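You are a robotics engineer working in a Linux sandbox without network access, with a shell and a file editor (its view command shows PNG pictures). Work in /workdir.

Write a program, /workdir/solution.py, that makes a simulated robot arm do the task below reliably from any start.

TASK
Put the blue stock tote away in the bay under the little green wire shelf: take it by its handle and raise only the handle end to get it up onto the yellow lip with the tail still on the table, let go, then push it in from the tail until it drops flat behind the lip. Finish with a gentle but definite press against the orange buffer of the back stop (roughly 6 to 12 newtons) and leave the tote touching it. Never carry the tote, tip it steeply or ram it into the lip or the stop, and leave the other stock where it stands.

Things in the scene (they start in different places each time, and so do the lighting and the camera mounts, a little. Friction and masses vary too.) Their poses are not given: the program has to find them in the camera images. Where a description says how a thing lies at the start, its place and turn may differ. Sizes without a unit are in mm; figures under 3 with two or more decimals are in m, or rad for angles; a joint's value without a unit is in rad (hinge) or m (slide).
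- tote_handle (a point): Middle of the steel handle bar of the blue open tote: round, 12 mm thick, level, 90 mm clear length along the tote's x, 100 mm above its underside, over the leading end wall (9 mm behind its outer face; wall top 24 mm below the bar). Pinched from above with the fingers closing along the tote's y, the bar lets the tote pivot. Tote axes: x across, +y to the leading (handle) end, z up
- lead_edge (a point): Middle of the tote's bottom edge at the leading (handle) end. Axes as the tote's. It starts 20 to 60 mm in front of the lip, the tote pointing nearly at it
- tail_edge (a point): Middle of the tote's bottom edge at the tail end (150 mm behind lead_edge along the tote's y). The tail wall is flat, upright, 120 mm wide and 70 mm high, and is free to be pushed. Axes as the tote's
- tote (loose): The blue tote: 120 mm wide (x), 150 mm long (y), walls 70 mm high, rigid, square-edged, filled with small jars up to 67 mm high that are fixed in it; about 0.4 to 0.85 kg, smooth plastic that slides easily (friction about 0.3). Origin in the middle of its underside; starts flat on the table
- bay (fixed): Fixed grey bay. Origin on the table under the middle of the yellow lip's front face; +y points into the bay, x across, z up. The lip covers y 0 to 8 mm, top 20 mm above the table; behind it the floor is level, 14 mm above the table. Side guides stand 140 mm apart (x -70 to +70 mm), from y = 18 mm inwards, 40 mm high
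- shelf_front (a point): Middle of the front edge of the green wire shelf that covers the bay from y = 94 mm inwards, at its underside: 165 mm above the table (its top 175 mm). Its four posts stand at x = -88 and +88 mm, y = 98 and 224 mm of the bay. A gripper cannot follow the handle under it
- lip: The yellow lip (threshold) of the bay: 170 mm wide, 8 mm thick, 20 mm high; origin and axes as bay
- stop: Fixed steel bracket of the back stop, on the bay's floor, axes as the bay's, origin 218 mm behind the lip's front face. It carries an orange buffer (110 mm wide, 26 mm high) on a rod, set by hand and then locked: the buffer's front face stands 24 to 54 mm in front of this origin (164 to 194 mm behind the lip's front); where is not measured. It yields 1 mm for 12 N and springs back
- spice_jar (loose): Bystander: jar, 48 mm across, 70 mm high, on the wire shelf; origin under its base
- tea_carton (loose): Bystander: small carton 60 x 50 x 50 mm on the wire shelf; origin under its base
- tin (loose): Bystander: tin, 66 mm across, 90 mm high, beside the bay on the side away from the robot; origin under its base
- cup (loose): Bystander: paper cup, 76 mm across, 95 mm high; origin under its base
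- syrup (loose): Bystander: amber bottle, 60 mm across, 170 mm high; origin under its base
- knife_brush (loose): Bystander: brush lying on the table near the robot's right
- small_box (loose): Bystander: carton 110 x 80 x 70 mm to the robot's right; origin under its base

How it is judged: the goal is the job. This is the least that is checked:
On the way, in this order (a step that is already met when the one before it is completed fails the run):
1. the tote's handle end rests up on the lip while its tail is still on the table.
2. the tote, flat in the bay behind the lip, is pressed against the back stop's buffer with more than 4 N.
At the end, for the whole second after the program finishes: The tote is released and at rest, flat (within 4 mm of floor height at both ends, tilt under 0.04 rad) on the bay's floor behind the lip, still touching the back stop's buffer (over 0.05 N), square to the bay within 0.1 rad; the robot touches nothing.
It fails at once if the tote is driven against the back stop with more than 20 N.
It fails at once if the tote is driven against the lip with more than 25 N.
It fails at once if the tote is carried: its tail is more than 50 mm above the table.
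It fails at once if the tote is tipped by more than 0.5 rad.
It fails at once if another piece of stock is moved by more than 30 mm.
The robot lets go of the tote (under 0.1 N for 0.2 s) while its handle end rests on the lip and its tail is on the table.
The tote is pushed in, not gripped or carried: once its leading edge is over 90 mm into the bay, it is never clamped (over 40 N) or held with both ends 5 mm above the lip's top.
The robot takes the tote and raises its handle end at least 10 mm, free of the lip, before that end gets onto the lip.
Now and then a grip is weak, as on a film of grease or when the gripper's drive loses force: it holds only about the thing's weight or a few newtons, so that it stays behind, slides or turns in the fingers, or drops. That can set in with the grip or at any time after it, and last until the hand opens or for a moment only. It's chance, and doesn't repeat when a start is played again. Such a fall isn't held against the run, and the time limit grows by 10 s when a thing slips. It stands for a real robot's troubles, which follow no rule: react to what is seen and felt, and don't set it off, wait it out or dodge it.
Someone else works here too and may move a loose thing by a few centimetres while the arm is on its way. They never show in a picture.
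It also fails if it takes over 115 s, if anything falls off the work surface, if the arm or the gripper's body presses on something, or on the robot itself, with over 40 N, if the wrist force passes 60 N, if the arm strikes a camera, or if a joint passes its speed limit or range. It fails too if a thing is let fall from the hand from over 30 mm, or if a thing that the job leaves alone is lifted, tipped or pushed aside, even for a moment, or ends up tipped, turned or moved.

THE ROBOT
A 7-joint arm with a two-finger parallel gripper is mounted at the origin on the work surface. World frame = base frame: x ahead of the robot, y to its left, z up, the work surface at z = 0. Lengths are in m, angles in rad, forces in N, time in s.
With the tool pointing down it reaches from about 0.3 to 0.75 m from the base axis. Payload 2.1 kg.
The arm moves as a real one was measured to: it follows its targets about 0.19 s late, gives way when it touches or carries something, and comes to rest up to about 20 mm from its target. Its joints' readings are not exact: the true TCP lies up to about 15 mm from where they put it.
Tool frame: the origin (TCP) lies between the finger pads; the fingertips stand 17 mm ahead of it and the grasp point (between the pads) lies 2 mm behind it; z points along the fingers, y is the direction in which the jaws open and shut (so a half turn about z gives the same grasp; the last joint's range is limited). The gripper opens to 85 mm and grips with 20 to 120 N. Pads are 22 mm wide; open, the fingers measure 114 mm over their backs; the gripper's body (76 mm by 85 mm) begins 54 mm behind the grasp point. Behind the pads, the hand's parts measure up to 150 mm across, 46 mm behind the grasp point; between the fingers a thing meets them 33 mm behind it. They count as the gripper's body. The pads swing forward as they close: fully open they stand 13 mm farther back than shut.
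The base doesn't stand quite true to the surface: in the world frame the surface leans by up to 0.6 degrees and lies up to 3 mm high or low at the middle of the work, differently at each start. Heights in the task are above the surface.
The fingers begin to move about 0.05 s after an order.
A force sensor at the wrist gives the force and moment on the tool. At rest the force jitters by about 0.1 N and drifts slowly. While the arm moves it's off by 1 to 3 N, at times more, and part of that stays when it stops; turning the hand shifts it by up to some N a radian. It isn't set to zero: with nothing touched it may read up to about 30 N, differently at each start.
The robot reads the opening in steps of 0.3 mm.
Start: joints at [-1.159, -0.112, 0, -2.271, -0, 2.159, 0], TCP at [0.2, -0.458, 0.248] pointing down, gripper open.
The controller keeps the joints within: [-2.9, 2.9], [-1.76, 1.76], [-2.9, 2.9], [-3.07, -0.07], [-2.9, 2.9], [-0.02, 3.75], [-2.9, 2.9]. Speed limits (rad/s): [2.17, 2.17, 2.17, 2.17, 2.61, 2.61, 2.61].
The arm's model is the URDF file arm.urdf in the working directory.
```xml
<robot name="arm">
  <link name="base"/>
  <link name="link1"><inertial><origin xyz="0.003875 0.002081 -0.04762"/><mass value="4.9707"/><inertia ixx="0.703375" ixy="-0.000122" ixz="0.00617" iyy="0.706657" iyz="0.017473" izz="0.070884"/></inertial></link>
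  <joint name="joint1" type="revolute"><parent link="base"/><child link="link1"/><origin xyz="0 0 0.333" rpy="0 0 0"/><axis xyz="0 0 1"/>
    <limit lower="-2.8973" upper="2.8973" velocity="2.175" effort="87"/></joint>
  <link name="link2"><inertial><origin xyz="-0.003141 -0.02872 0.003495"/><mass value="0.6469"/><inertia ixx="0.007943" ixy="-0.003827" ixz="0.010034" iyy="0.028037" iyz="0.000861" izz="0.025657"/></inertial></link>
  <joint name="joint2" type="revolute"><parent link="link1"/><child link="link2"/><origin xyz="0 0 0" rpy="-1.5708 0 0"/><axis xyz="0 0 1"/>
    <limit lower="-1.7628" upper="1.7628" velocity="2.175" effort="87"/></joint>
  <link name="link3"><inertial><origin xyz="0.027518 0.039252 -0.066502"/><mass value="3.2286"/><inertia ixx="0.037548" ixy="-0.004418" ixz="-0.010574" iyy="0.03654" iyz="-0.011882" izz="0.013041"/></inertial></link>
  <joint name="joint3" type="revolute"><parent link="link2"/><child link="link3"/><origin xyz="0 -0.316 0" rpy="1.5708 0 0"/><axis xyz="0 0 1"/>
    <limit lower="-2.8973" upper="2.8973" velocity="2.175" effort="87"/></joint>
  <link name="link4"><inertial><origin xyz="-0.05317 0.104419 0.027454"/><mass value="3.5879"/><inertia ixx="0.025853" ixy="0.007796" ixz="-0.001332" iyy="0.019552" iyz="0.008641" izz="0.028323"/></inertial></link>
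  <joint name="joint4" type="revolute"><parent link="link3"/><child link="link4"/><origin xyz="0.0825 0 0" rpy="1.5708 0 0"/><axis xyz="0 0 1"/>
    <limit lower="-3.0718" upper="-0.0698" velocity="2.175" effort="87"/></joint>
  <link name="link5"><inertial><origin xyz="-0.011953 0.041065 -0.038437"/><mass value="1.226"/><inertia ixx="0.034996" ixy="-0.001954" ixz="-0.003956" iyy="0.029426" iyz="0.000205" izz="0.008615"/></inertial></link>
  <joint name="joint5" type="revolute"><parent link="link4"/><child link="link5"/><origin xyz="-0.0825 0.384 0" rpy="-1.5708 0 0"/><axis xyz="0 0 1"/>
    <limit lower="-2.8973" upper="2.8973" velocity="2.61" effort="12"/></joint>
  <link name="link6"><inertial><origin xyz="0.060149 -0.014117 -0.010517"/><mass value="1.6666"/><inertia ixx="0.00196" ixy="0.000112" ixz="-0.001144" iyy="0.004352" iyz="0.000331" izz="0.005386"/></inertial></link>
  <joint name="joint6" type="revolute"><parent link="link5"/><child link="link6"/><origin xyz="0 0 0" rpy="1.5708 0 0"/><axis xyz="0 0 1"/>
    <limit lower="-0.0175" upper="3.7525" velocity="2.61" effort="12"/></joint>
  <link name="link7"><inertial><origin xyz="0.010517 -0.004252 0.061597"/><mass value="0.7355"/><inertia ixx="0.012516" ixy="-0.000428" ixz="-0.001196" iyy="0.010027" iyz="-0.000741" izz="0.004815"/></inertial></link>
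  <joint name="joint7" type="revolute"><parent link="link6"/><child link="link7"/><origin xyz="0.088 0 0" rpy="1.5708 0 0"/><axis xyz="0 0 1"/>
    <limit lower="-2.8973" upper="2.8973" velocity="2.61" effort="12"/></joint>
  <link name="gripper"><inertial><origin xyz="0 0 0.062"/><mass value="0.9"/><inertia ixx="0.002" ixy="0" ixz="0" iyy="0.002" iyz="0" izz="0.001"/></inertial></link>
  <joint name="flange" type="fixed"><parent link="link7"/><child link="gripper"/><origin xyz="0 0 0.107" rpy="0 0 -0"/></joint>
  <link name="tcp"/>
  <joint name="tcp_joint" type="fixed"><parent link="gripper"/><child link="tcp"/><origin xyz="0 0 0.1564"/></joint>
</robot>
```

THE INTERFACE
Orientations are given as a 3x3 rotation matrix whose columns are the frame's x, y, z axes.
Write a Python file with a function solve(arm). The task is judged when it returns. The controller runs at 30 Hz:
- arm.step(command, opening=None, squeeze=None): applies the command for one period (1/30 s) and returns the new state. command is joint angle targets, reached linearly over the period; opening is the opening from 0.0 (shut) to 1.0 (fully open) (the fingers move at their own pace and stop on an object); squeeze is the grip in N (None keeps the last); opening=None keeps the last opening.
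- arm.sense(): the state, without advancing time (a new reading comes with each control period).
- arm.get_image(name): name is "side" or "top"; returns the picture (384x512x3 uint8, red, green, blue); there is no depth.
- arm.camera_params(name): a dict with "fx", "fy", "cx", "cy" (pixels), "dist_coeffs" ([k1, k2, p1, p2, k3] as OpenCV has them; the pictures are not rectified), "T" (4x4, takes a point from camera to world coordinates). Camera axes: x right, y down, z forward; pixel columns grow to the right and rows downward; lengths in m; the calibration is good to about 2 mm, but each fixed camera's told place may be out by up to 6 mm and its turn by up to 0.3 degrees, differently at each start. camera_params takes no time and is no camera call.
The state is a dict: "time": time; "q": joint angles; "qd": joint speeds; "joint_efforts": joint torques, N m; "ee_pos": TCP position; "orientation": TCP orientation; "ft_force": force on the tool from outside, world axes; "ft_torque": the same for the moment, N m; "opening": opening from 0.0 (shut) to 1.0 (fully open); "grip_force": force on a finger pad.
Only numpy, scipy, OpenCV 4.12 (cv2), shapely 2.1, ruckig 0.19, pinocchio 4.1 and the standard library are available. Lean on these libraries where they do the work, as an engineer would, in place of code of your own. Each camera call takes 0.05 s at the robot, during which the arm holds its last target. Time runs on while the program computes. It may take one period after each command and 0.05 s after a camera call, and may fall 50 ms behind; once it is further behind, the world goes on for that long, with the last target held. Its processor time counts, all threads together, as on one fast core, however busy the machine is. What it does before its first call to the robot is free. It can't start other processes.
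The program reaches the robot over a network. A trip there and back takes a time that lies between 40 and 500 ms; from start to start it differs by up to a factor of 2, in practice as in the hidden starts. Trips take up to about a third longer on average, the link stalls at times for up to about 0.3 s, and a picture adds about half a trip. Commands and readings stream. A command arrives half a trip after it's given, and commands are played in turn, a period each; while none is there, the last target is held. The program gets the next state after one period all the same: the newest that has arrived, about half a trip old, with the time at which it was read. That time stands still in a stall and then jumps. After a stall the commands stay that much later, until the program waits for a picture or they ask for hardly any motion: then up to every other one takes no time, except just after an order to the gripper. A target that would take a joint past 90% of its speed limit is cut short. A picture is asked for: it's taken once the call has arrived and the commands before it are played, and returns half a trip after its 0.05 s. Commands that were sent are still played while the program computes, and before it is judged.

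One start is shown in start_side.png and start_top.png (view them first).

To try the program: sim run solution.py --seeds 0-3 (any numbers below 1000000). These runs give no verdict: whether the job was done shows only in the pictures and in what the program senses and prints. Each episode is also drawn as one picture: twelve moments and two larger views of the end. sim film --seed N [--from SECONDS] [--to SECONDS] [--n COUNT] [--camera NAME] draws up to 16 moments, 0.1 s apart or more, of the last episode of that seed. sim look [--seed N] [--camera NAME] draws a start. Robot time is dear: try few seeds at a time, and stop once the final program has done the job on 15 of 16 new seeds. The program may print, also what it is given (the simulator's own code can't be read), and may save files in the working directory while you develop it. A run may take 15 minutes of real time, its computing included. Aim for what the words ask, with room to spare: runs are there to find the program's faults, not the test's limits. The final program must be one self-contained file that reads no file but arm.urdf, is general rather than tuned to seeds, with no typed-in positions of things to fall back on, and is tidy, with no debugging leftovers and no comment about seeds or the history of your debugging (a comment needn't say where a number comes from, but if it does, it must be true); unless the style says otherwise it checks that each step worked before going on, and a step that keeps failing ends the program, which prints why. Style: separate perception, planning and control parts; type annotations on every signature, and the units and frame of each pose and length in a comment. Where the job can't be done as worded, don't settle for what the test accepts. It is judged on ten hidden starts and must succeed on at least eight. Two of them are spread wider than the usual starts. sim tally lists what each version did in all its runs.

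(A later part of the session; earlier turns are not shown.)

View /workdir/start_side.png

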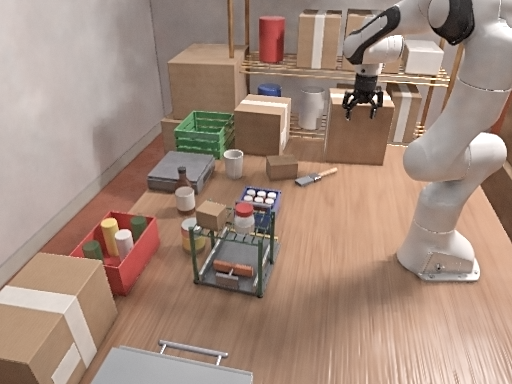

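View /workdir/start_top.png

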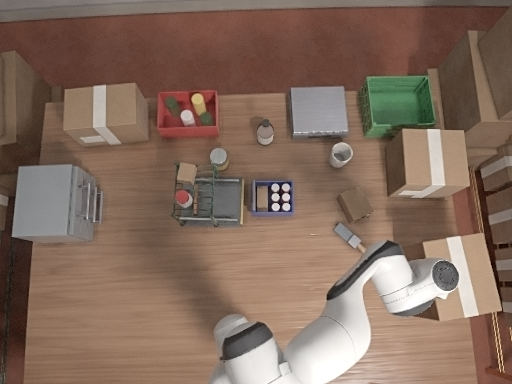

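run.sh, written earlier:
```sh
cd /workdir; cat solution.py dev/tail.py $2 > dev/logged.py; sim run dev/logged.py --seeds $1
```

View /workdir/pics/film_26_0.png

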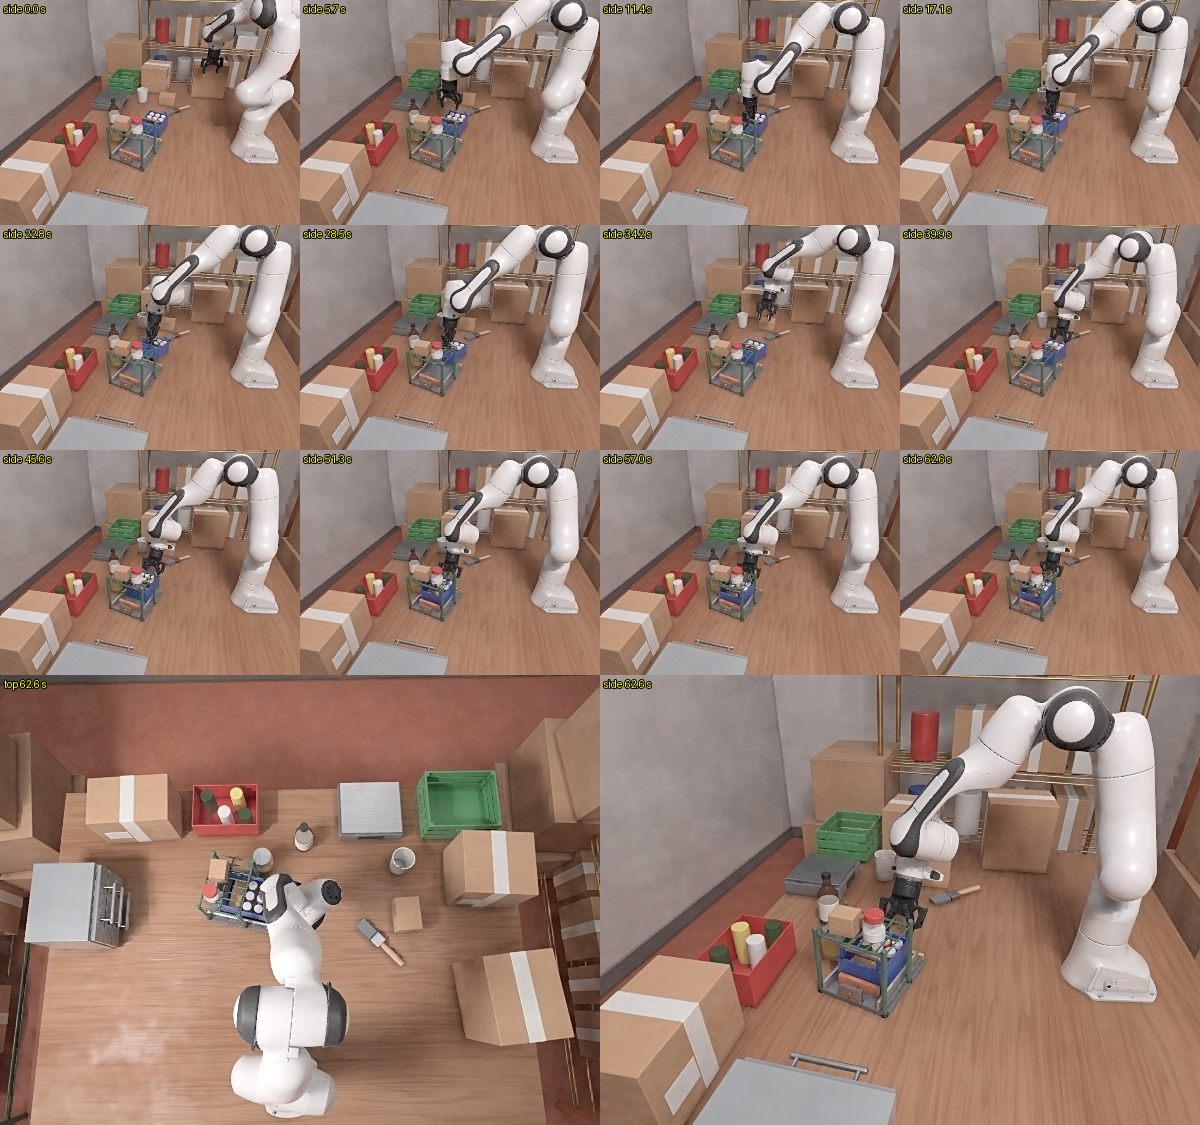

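```bash
cd /workdir; python3 - <<'E'
from dev.ed import Ed
e=Ed()
e.rep("        self.stale_periods = 0\n","        self.trimming = True  # off while the fingers are wedged, where the trim would only wind up\n        self.stale_periods = 0\n")
e.rep("        self._update_trim(yielding)\n","        if self.trimming:\n            self._update_trim(yielding)\n")
e.rep("        if self.holding_bar():\n            control.set_jaws(0.55, 0.7, yielding=UP)","        control.set_jaws(0.55, 0.7, yielding=UP)")
e.rep("        free_force = self.push_over_lip()\n","        free_force = self.persist(self.reach_tail)\n        self.persist(partial(self.push_over_lip, free_force))\n")
e.rep("from itertools","from functools import partial\nfrom itertools")
e.rep("-0.03 * inward)], 0.04","-0.02 * inward)], 0.04")
e.cut("    def push_over_lip","    def press_home",'''    def reach_tail(self) -> Array:
        """Bring the fingertips down behind the tail. Returns the force reading (N, base axes) of the free hand."""
        control, start = self.control, push_path(self.tote, self.bay)[0]
        control.step(control.target, opening=PUSH_OPENING)
        control.hold(0.1)
        bumped = control.force_guard(control.force(), 6.0)
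        approach = shifted(start, 0.05 * UP - 0.015 * self.bay.rotation[:, 1])
        if control.move([approach], 0.12, bumped) or control.move([start], 0.04, bumped) \\
                or control.settle(guard=bumped):
            self.look_again()
            raise StepFailed("the fingers met something on the way to the tail")
        control.hold(0.3)
        return control.force(6)

    def push_over_lip(self, free: Array) -> None:
        """Push until the tail is up at the lip. free: free-hand force reading (N, base axes)."""
        control, inward = self.control, self.bay.rotation[:, 1]
        ahead = [pose for pose in push_path(self.tote, self.bay)
                 if inward @ (pose.translation - control.target.translation) > 0.001]
        if control.move(ahead, 0.018, control.force_guard(free, 11.0), inward):
            self.back_off()
            control.hold(0.6)
            raise StepFailed("the tote jammed on its way into the bay")

''')
e.rep('''        free = control.force()

        def bumped() -> bool:
            return np.linalg.norm(control.force() - free) > 5.0

''','''        bumped = control.force_guard(control.force(), 5.0)
''')
e.rep("    def correct_position(",'''    def force_guard(self, free: Array, limit: float) -> Guard:
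        """A guard that fires when the wrist force is more than limit (N) from free (N, base axes)."""

        def exceeded() -> bool:
            return bool(np.linalg.norm(self.force() - free) > limit)

        return exceeded

    def correct_position(''')
e.rep("            sink = 0.15 if press > 2.0 else 0.0 ","            control.trimming = press < 1.5\n            sink = 0.0 if control.trimming else 0.15 ")
e.save()
e=Ed('dev/tail.py')
e.rep("push_over_lip ","reach_tail push_over_lip ")
e.rep("_solve=solve",'''_ls=lids_shift
def lids_shift(*a):
    r=_ls(*a); print("   lids",r[0],round(r[1],2)); return r
_ti=tote_is_at
def tote_is_at(im,c,t,sl):
    r=_ti(im,c,t,sl); _L.setdefault('chk',[]).append((len(_L['ims'])-1,t.homogeneous,sl,r))
    if not r: print("   outline check failed",sl)
    return r
_solve=solve''')
e.save()
E
rm dev/r*.pkl; bash dev/run.sh 1-6 | grep -v drawn
```

```text
seed 1: ran (64.56 s, 0.75 s of it while the program computed)
  peaks (forces smoothed over 0.04 s; joint_speed as a share of its limit): {'wrist_N': 10.48, 'joint_speed': 0.49}
  printed:
       lids [-0.6 -1.9] 0.72
    0.0 survey: lead [ -5.8 -42.    0. ] yaw -0.017 off [0. 0. 0.] bay [527.1  20.8] 0.22
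    5.3 sight_hand: lead [ -5.8 -42.    0. ] yaw -0.017 off [-7.2 10.9  1.1] bay [527.1  20.8] 0.22
       lids [0. 0.] 0.72
    14.8 centre_on_bar: lead [ -5.8 -42.    0. ] yaw -0.017 off [-8.2 15.6  1.1] bay [527.1  20.8] 0.22
    33.9 look_again: lead [ 2.  26.3 24.3] yaw -0.021 off [-8.2 15.6  1.1] bay [527.1  20.8] 0.22
    Tote stowed, its tail 41 mm into the bay; pressed with about 8.5 N.
    dev/r928.pkl
seed 2: ran (84.06 s, 0.97 s of it while the program computed)
  peaks (forces smoothed over 0.04 s; joint_speed as a share of its limit): {'wrist_N': 11.36, 'joint_speed': 0.49}
  printed:
       lids [-0.5  1.1] 0.83
    0.0 survey: lead [  9.2 -32.3   0. ] yaw -0.108 off [0. 0. 0.] bay [553.3 138.4] -0.21
    6.2 sight_hand: lead [  9.2 -32.3   0. ] yaw -0.108 off [3.  2.3 2.9] bay [553.3 138.4] -0.21
       lids [ 0. -0.] 0.8
    16.1 centre_on_bar: lead [  9.2 -32.3   0. ] yaw -0.108 off [3.5 3.8 2.9] bay [553.3 138.4] -0.21
    24.5 look_again: lead [  9.4 -47.6  -0. ] yaw -0.135 off [3.5 3.8 2.9] bay [553.3 138.4] -0.21
    Trying again: the handle slipped, or the tote caught on something.
       lids [-0. -0.] 0.84
    35.6 centre_on_bar: lead [  9.4 -47.6  -0. ] yaw -0.135 off [3.5 3.8 2.9] bay [553.3 138.4] -0.21
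    54.9 look_again: lead [ 2.6 27.6 24.6] yaw -0.032 off [3.5 3.8 2.9] bay [553.3 138.4] -0.21
    Tote stowed, its tail 34 mm into the bay; pressed with about 8.7 N.
    dev/r96855.pkl
seed 3: ran (62.48 s, 0.76 s of it while the program computed)
  peaks (forces smoothed over 0.04 s; joint_speed as a share of its limit): {'wrist_N': 10.2, 'joint_speed': 0.49}
  printed:
       lids [-0.1 -0.6] 0.68
    0.0 survey: lead [ -8.4 -41.   -0. ] yaw -0.077 off [0. 0. 0.] bay [562.4 -29.6] 0.04
    5.1 sight_hand: lead [ -8.4 -41.   -0. ] yaw -0.077 off [-2.6  0.7  2.7] bay [562.4 -29.6] 0.04
       lids [ 0. -0.] 0.69
    14.6 centre_on_bar: lead [ -8.4 -41.   -0. ] yaw -0.077 off [-2.6  0.5  2.7] bay [562.4 -29.6] 0.04
    33.8 look_again: lead [ 2.3 25.9 24.2] yaw -0.028 off [-2.6  0.5  2.7] bay [562.4 -29.6] 0.04
    Tote stowed, its tail 27 mm into the bay; pressed with about 8.6 N.
    dev/r8312.pkl
seed 4: ran (64.82 s, 0.77 s of it while the program computed)
  peaks (forces smoothed over 0.04 s; joint_speed as a share of its limit): {'wrist_N': 10.93, 'joint_speed': 0.48}
  printed:
       lids [-2.1  0. ] 0.9
    0.0 survey: lead [  9.1 -43.    0. ] yaw -0.081 off [0. 0. 0.] bay [537.  -10.9] -0.21
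    5.8 sight_hand: lead [  9.1 -43.    0. ] yaw -0.081 off [-7.9  1.9  0.6] bay [537.  -10.9] -0.21
       lids [ 0. -0.] 0.9
    15.1 centre_on_bar: lead [  9.1 -43.    0. ] yaw -0.081 off [-7.9  1.9  0.6] bay [537.  -10.9] -0.21
    34.5 look_again: lead [ 4.6 25.2 24.1] yaw -0.037 off [-7.9  1.9  0.6] bay [537.  -10.9] -0.21
    Tote stowed, its tail 43 mm into the bay; pressed with about 8.7 N.
    dev/r58271.pkl
seed 5: ran (61.93 s, 0.68 s of it while the program computed)
  peaks (forces smoothed over 0.04 s; joint_speed as a share of its limit): {'wrist_N': 10.91, 'joint_speed': 0.47}
  printed:
       lids [-0.6 -0.1] 0.84
    0.0 survey: lead [ 10.7 -42.3   0. ] yaw -0.063 off [0. 0. 0.] bay [496.4 151.6] -0.18
    6.4 sight_hand: lead [ 10.7 -42.3   0. ] yaw -0.063 off [-6.1  0.5 -0.3] bay [496.4 151.6] -0.18
       lids [0. 0.] 0.83
    15.7 centre_on_bar: lead [ 10.7 -42.3   0. ] yaw -0.063 off [-6.1  0.5 -0.3] bay [496.4 151.6] -0.18
    35.4 look_again: lead [ 4.9 27.6 24.6] yaw -0.036 off [-6.1  0.5 -0.3] bay [496.4 151.6] -0.18
    Tote stowed, its tail 16 mm into the bay; pressed with about 8.8 N.
    dev/r53965.pkl
seed 6: ran (61.65 s, 0.68 s of it while the program computed)
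  peaks (forces smoothed over 0.04 s; joint_speed as a share of its limit): {'wrist_N': 11.15, 'joint_speed': 0.49}
  printed:
       lids [-0.3 -1. ] 0.83
    0.0 survey: lead [ 15.5 -34.3   0. ] yaw -0.035 off [0. 0. 0.] bay [568.3 -32.6] -0.06
    5.6 sight_hand: lead [ 15.5 -34.3   0. ] yaw -0.035 off [-5.5  3.1  1.8] bay [568.3 -32.6] -0.06
       lids [0.1 0.1] 0.81
    14.6 centre_on_bar: lead [ 15.5 -34.3   0. ] yaw -0.035 off [-5.5  3.1  1.8] bay [568.3 -32.6] -0.06
    34.1 look_again: lead [ 1.  23.8 23.8] yaw -0.015 off [-5.5  3.1  1.8] bay [568.3 -32.6] -0.06
    Tote stowed, its tail 22 mm into the bay; pressed with about 8.5 N.
    dev/r38461.pkl
6 run
```

```bash
cd /workdir; python3 dev/show.py dev/r96855.pkl 6 16 23; python3 dev/show.py dev/r53965.pkl 9 48 70;  python3 dev/show.py dev/r58271.pkl 7 59 70; cat > dev/end.py <<'E'
import sys,pickle; sys.path.insert(0,'.')
from solution import *
T=[]
for fn in sys.argv[1:]:
  L=pickle.load(open(fn,'rb')); side=Camera(L['cp']['side']); side.shift=L['shift']; col=[]
  for k,t,sl,r in (L['chk'][-4],L['chk'][-2],L['chk'][-1]):
    t=Pose(t); c=side.project(transform(t,np.array([0,.1,.04]))).astype(int)-[40,42]; Z=4
    o=cv2.resize(L['ims'][k][2][c[1]:c[1]+90,c[0]:c[0]+80,::-1],None,fx=Z,fy=Z,interpolation=cv2.INTER_CUBIC)
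    for u in (side.project(transform(t,box_corners((-.06,.06),(0,.15),(0,.07))))-c+.5)*Z-.5: cv2.circle(o,tuple(u.round().astype(int)),2,(0,255,255),-1)
    col.append(o)
  T.append(np.vstack(col))
cv2.imwrite("dev/z.png",np.hstack(T))
E
python3 dev/end.py dev/r{928,96855,8312,58271,53965,38461}.pkl
```

View /workdir/dev/z.png

```text
16.0 [  9.1 -41.1  97.4] e [ 0.9  0.1 -0.6] [-2  0  0] F [-0.6 -0.7  2.2] tr [-1  0  2] 10.9 29
16.2 [  9.1 -41.1  97.4] e [ 0.9  0.1 -0.6] [-2  0  2] F [-0.1 -0.2  0.2] tr [-1  0  2] 10.9 29
16.4 [  9.1 -41.1  97.4] e [ 0.9  0.1 -0.6] [-2  0  3] F [-0.0 -0.1  0.1] tr [-1  0  2] 10.9 29
16.6 [  9.1 -41.1  97.4] e [ 0.9  0.1 -0.6] [-2  0  3] F [-0.1 -0.1 -0.1] tr [-1  0  2] 10.9 29
16.8 [  9.1 -41.1  97.4] e [ 0.9  0.1 -0.6] [-2  0  4] F [ 0.5 -0.1 -0.7] tr [-1  0  2] 11.2 20
17.0 [  9.1 -41.1  97.4] e [ 0.9  0.1 -0.6] [-2  0  4] F [ 0.4 -0.1 -0.7] tr [-2  0  2] 11.2 17
-- swing_onto_lip
17.2 [  9.1 -41.1  97.4] e [ 0.9  0.1 -0.6] [-2  0  4] F [ 0.4 -0.2 -0.6] tr [-2  0  2] 11.2 17
17.4 [  9.1 -41.1  97.4] e [ 1.0  1.0 -1.6] [-11   0   4] F [ 0.3 -0.1 -0.6] tr [-2  0  2] 11.2 17
17.6 [  9.1 -41.1  97.4] e [ 1.3  3.4 -4.3] [-36   2   4] F [ 0.5 -0.1 -0.6] tr [-2  0  2] 11.2 17
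17.8 [  9.0 -41.1  97.5] e [ 1.5  6.2 -7.4] [-61   7   1] F [ 0.5 -0.3 -1.4] tr [-2  0  3] 11.2 17
18.0 [  8.5 -40.9  98.7] e [ 1.2  9.2 -9.4] [-64  10   0] F [ 0.3  0.3 -1.1] tr [-2  0  3] 11.2 16
18.2 [  8.2 -41.1 100.9] e [  1.3  11.8 -10.3] [-70  12  -1] F [ 1.1  1.4 -1.4] tr [-2 -1  3] 11.2 15
18.4 [  7.8 -42.6 105.5] e [ 1.2 13.1 -8.9] [-64  10  -3] F [ 0.3  2.2 -1.3] tr [-2 -1  3] 11.2 14
18.6 [  7.2 -45.5 109.2] e [ 0.8 13.0 -8.4] [-66  10  -3] F [ 0.0  1.9 -1.5] tr [-2 -2  2] 11.2 16
18.8 [  6.7 -48.5 111.8] e [ 0.6 12.8 -9.0] [-74  11  -3] F [ 0.6  2.8 -1.2] tr [-2 -3  2] 11.2 16
19.0 [  6.2 -51.7 114.7] e [ 0.4 12.4 -9.3] [-82  11  -3] F [ 0.2  2.5 -1.6] tr [-2 -3  2] 11.2 16
19.2 [  5.6 -56.3 118.7] e [ 0.1 10.0 -7.8] [-73   9  -2] F [ 0.4  1.9 -0.9] tr [-2 -4  2] 10.9 16
19.4 [  5.3 -59.8 121.3] e [-0.0  8.2 -7.1] [-72   8  -2] F [ 0.1  1.9 -1.6] tr [-2 -4  2] 10.9 16
19.6 [  5.1 -61.3 124.1] e [-0.2  7.0 -4.6] [-53   6  -1] F [-0.2  1.6  0.9] tr [-2 -4  1] 10.7 16
19.8 [  8.2 -68.3 134.0] e [ 2.3 -2.3  5.7] [-34  -7  -4] F [-0.0 -0.1  1.1] tr [-2 -5  1] 0.0 0
-- set_down
20.0 [  4.1 -73.0 130.8] e [ -2.7 -10.2   3.2] [-26  -1  -1] F [-0.2 -0.0  0.1] tr [-2 -4  0] 0.0 0
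20.2 [  3.3 -72.4 130.4] e [-1.8 -3.4  0.8] [-26   0   0] F [-0.1  0.3 -0.0] tr [-2 -3  0] 0.0 0
20.4 [  3.7 -69.2 129.1] e [-0.4  3.8 -1.8] [-24  -2   1] F [0.3 0.4 0.0] tr [-2 -3 -1] 0.0 0
20.6 [  3.8 -68.3 128.7] e [-0.3  4.6 -2.1] [-15  -1   0] F [-0.0  0.9  0.1] tr [-1 -3 -1] 0.0 0
20.8 [  4.1 -73.3 128.9] e [ 0.0 -0.3 -1.9] [-7  0  0] F [-0.3  0.2 -0.1] tr [-1 -3 -1] 2.0 0
21.0 [  4.4 -75.2 129.3] e [ 0.3 -2.3 -1.5] [-3  0  0] F [-0.0  0.6  0.3] tr [-1 -3 -1] 17.7 0
21.2 [  4.3 -74.9 129.4] e [ 0.2 -2.0 -1.5] [-1  0  0] F [-0.2  0.4  0.1] tr [-1 -2 -1] 29.8 0
21.4 [  4.3 -74.8 129.4] e [ 0.2 -1.8 -1.4] [0 0 0] F [-0.0  0.3 -0.0] tr [-1 -2 -1] 43.8 0
21.6 [  4.3 -74.7 129.4] e [ 0.2 -1.7 -1.4] [0 0 0] F [-0.1  0.3  0.0] tr [-1 -2 -1] 46.9 0
-- look_again
21.8 [  4.2 -74.7 129.4] e [ 0.1 -1.7 -2.1] [0 0 0] F [0.0 0.2 0.1] tr [-2 -1  0] 46.9 0
22.0 [  4.2 -74.7 129.4] e [  0.1  -1.7 -11.8] [0 0 0] F [0.0 0.2 0.1] tr [-2 -1  0] 46.9 0
22.2 [  4.1 -74.7 129.4] e [  0.0  -1.7 -32.8] [0 0 0] F [0.1 0.3 0.1] tr [-2 -1  0] 46.9 0
22.4 [  3.6 -74.2 132.5] e [ -0.5  -1.3 -49.6] [1 2 0] F [-0.0 -0.3 -0.3] tr [-2  0  0] 46.9 0
22.6 [  4.1 -72.7 144.3] e [ -0.0   0.3 -45.4] [2 4 1] F [ 0.9 -0.8 -0.6] tr [-1  0  0] 46.9 0
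22.8 [  4.8 -71.2 171.5] e [  0.7   1.9 -18.5] [2 1 2] F [0.6 0.2 0.6] tr [-1  0  0] 46.9 0
48.1 [ -4.3 -47.8  64.6] e [ -4.3 -12.4   4.0] [-1  0  0] F [-0.0 -1.9  0.9] tr [-3  0  1] 59.5 1
48.5 [ -3.5 -42.5  63.3] e [ -3.5 -12.5   3.3] [-1  0  0] F [-0.3 -2.3  0.8] tr [-2  0  0] 59.5 1
48.7 [ -2.6 -37.7  61.9] e [ -2.5 -13.1   1.9] [-1  0  0] F [ 0.1 -2.1  0.9] tr [-1  0  0] 59.5 1
49.0 [ -1.5 -31.9  61.0] e [ -1.5 -12.5   1.0] [0 0 1] F [-0.1 -1.5  0.7] tr [-1  0  0] 59.5 1
49.3 [ -0.7 -26.6  60.8] e [-0.7 -9.5  0.8] [0 0 0] F [-0.1 -2.1  1.1] tr [-1  0  0] 59.5 1
-- press_home
49.7 [ -0.0 -21.5  60.6] e [-0.0 -5.8  0.5] [0 0 0] F [ 0.0 -1.7  0.8] tr [ 0  0 -1] 59.5 1
49.9 [  0.2 -20.0  60.2] e [ 0.3 -6.3  0.2] [0 0 0] F [ 0.0 -2.2  1.4] tr [ 0  0 -1] 59.5 1
50.2 [  0.4 -18.8  60.1] e [ 0.4 -7.2  0.0] [0 0 0] F [-0.2 -2.2  1.1] tr [-1  0 -1] 59.5 1
50.6 [  0.5 -16.4  60.0] e [ 0.5 -7.0 -0.0] [0 0 0] F [ 0.1 -2.0  0.8] tr [-1  0 -1] 59.5 1
50.9 [  0.6 -14.4  59.9] e [ 0.6 -7.1 -0.1] [0 0 0] F [ 0.4 -2.2  1.0] tr [-1  0 -1] 59.5 1
51.2 [  0.6 -12.3  59.9] e [ 0.6 -7.1 -0.2] [ 0  0 -1] F [ 0.3 -2.3  0.9] tr [-1  0 -1] 59.5 1
51.4 [  0.5 -10.5  59.8] e [ 0.5 -7.4 -0.2] [ 0  0 -1] F [ 0.2 -1.9  0.4] tr [-1  0 -1] 59.5 1
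51.7 [ 0.4 -8.5 59.8] e [ 0.4 -7.5 -0.3] [ 0  0 -1] F [ 0.4 -2.1  0.8] tr [-1  0  0] 59.5 1
52.0 [ 0.3 -6.3 59.7] e [ 0.3 -7.4 -0.3] [ 0  0 -1] F [ 0.2 -2.2  0.8] tr [-1  0  0] 59.5 1
52.3 [-0.1 -4.4 59.1] e [-0.0 -7.6 -1.0] [-1  0  0] F [ 0.4 -2.8  0.8] tr [-1  0  0] 59.5 1
52.6 [-0.1 -3.2 59.1] e [-0.1 -8.5 -0.9] [-1  0 -1] F [ 0.1 -2.9  0.0] tr [-1  0  0] 59.5 1
53.0 [-0.1 -1.0 59.1] e [-0.1 -8.4 -0.9] [-1  0 -1] F [ 0.1 -3.1  0.3] tr [-1  0  0] 59.5 1
53.2 [-0.1 -0.8 59.2] e [ -0.1 -10.3  -0.7] [-1  0 -1] F [-0.1 -3.9  0.7] tr [-1  0  0] 59.5 2
53.5 [ 0.1 -0.5 59.2] e [  0.1 -12.1  -0.3] [-2 -1 -1] F [-0.1 -5.0  1.0] tr [-1  0  0] 59.5 2
53.8 [ 0.3 -0.2 59.2] e [  0.3 -13.8   0.1] [-3 -2 -1] F [-0.1 -5.7  1.4] tr [-1  0  0] 59.5 3
54.0 [ 0.4 -0.1 59.3] e [  0.4 -15.2   0.3] [-3 -3 -1] F [-0.2 -6.4  1.8] tr [-1  0  0] 59.5 3
54.5 [ 0.8  0.3 59.4] e [  0.8 -15.7   0.6] [-5 -6 -1] F [-0.5 -7.2  2.5] tr [-1  0  0] 59.5 3
54.8 [ 0.9  0.4 59.4] e [  0.9 -16.9   0.8] [-5 -7 -1] F [-0.6 -7.9  2.5] tr [-1  0  0] 59.5 4
55.0 [ 1.1  0.6 59.5] e [  1.1 -17.9   1.0] [-6 -8 -1] F [-0.4 -8.2  3.1] tr [-1  0  0] 59.5 4
55.3 [ 1.4  0.7 59.5] e [  1.4 -18.7   1.2] [-7 -9 -2] F [-0.3 -8.9  3.0] tr [-1  0  0] 59.5 4
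55.6 [ 1.7  0.9 59.6] e [  1.7 -19.4   1.4] [ -7 -10  -2] F [-0.3 -9.6  3.5] tr [-1  0  0] 59.5 4
55.9 [ 2.0  1.1 59.6] e [  2.0 -20.0   1.5] [ -8 -11  -3] F [-0.6 -9.9  3.7] tr [-1  0  0] 59.5 5
56.3 [ 2.1  1.1 59.6] e [  2.2 -20.4   1.6] [ -8 -12  -3] F [ -0.6 -10.4   3.8] tr [-1  0  0] 59.5 5
56.5 [ 2.2  1.2 59.7] e [  2.2 -20.3   1.6] [ -8 -12  -3] F [ -0.7 -10.7   4.0] tr [-1  0  0] 59.5 5
56.8 [ 2.2  1.2 59.7] e [  2.2 -20.3   1.6] [ -8 -12  -3] F [ -0.7 -10.9   4.1] tr [-1  0  0] 59.5 5
-- back_off
57.6 [ 2.2  1.2 59.7] e [  2.2 -19.6   1.6] [ -8 -12  -3] F [ -0.7 -10.8   4.1] tr [-1  0  0] 59.5 5
57.9 [ 2.2  1.2 59.7] e [  2.2 -15.8   1.6] [ -8 -12  -3] F [ -0.7 -10.8   4.2] tr [-1  0  0] 59.5 5
58.2 [ 2.2  1.2 59.7] e [  2.2 -11.3   1.6] [ -8 -13  -3] F [ -0.7 -10.6   4.1] tr [-1  0  0] 59.5 5
58.5 [ 2.2  0.9 59.6] e [ 2.2 -7.1  1.6] [ -8 -12  -3] F [ 0.6 -7.0  3.2] tr [-1  0  0] 59.5 3
58.8 [ 2.1  0.5 59.5] e [ 2.1 -3.0  1.5] [ -8 -11  -2] F [ 1.3 -4.9  1.7] tr [-1  0  0] 59.5 2
59.1 [ 1.6  0.0 59.3] e [ 1.6 -1.2  1.3] [-5 -9 -1] F [ 1.4 -2.8  0.3] tr [-1  0  0] 59.5 1
59.4 [ 0.5 -0.3 59.1] e [ 0.5 -1.0  1.1] [-1 -4  0] F [ 0.6 -1.5  0.1] tr [-1  0  0] 59.5 1
59.7 [ 0.1 -0.3 59.0] e [0.1 6.4 1.0] [ 0 -2  1] F [ 0.5 -1.4  0.2] tr [-1  0  0] 59.5 0
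60.0 [-0.2 -0.7 58.9] e [-0.2 16.1  0.9] [ 1 -1  2] F [ 0.0 -0.1  0.5] tr [-1  0  0] 59.5 0
60.3 [ 0.1 -8.2 57.3] e [ 0.1 10.6 -0.7] [2 1 3] F [ 0.1 -0.3  0.5] tr [-1  0  0] 59.5 0
59.2 [ 2.5 27.6 60.3] e [  2.5 -20.8   2.1] [ -6 -10   0] F [-2.4 -9.9  2.4] tr [0 0 2] 59.5 5
59.4 [ 2.5 27.7 60.3] e [  2.5 -20.7   2.1] [ -6 -10   0] F [ -2.5 -10.2   2.6] tr [0 0 2] 59.5 5
59.7 [ 2.5 27.7 60.3] e [  2.6 -20.7   2.1] [ -7 -10   0] F [ -2.4 -10.2   2.6] tr [0 0 2] 59.5 5
-- back_off
60.4 [ 2.5 27.7 60.3] e [  2.6 -20.6   2.1] [ -7 -10   0] F [ -2.4 -10.3   2.5] tr [0 0 2] 59.5 5
60.6 [ 2.5 27.7 60.3] e [  2.6 -19.0   2.1] [ -7 -10   0] F [ -2.4 -10.1   2.6] tr [0 0 2] 59.5 5
60.8 [ 2.5 27.7 60.3] e [  2.6 -15.7   2.1] [ -7 -10   0] F [ -2.5 -10.2   2.7] tr [0 0 2] 59.5 5
61.0 [ 2.5 27.5 60.3] e [  2.5 -12.4   2.1] [ -7 -10   0] F [-1.8 -8.3  2.3] tr [0 0 2] 59.5 4
61.2 [ 2.5 27.4 60.3] e [ 2.5 -9.0  2.1] [ -6 -10   0] F [-1.2 -7.1  2.1] tr [0 0 2] 59.5 4
61.5 [ 2.4 27.1 60.2] e [ 2.5 -5.8  2.0] [-6 -9  0] F [-0.2 -5.4  1.9] tr [0 0 2] 59.5 3
61.7 [ 2.3 26.8 60.2] e [ 2.4 -2.7  2.0] [-6 -9  0] F [ 0.5 -3.8  1.9] tr [0 0 2] 59.5 2
62.0 [ 2.1 26.5 60.1] e [ 2.1 -1.3  1.9] [-6 -7  0] F [ 0.9 -2.0  0.4] tr [0 0 2] 59.5 1
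62.2 [ 1.4 26.3 60.0] e [ 1.4 -1.4  1.8] [-4 -5  0] F [ 0.6 -1.1 -0.1] tr [0 0 2] 59.5 0
62.5 [ 0.5 26.2 59.9] e [0.5 1.1 1.7] [-2 -2  2] F [ 0.3 -0.5 -0.3] tr [0 0 2] 59.5 0
62.7 [ 0.4 26.1 59.9] e [0.5 9.0 1.6] [-2 -2  2] F [ 0.4 -0.4 -0.1] tr [0 0 2] 59.5 0
62.9 [-0.1 25.2 59.7] e [-0.1 15.6  1.5] [0 0 3] F [0.0 0.1 0.2] tr [0 0 2] 59.5 0
63.1 [-0.0 18.5 59.2] e [ 0.0 10.8  1.0] [0 0 2] F [ 0.5  0.5 -0.1] tr [0 0 2] 59.5 0
```

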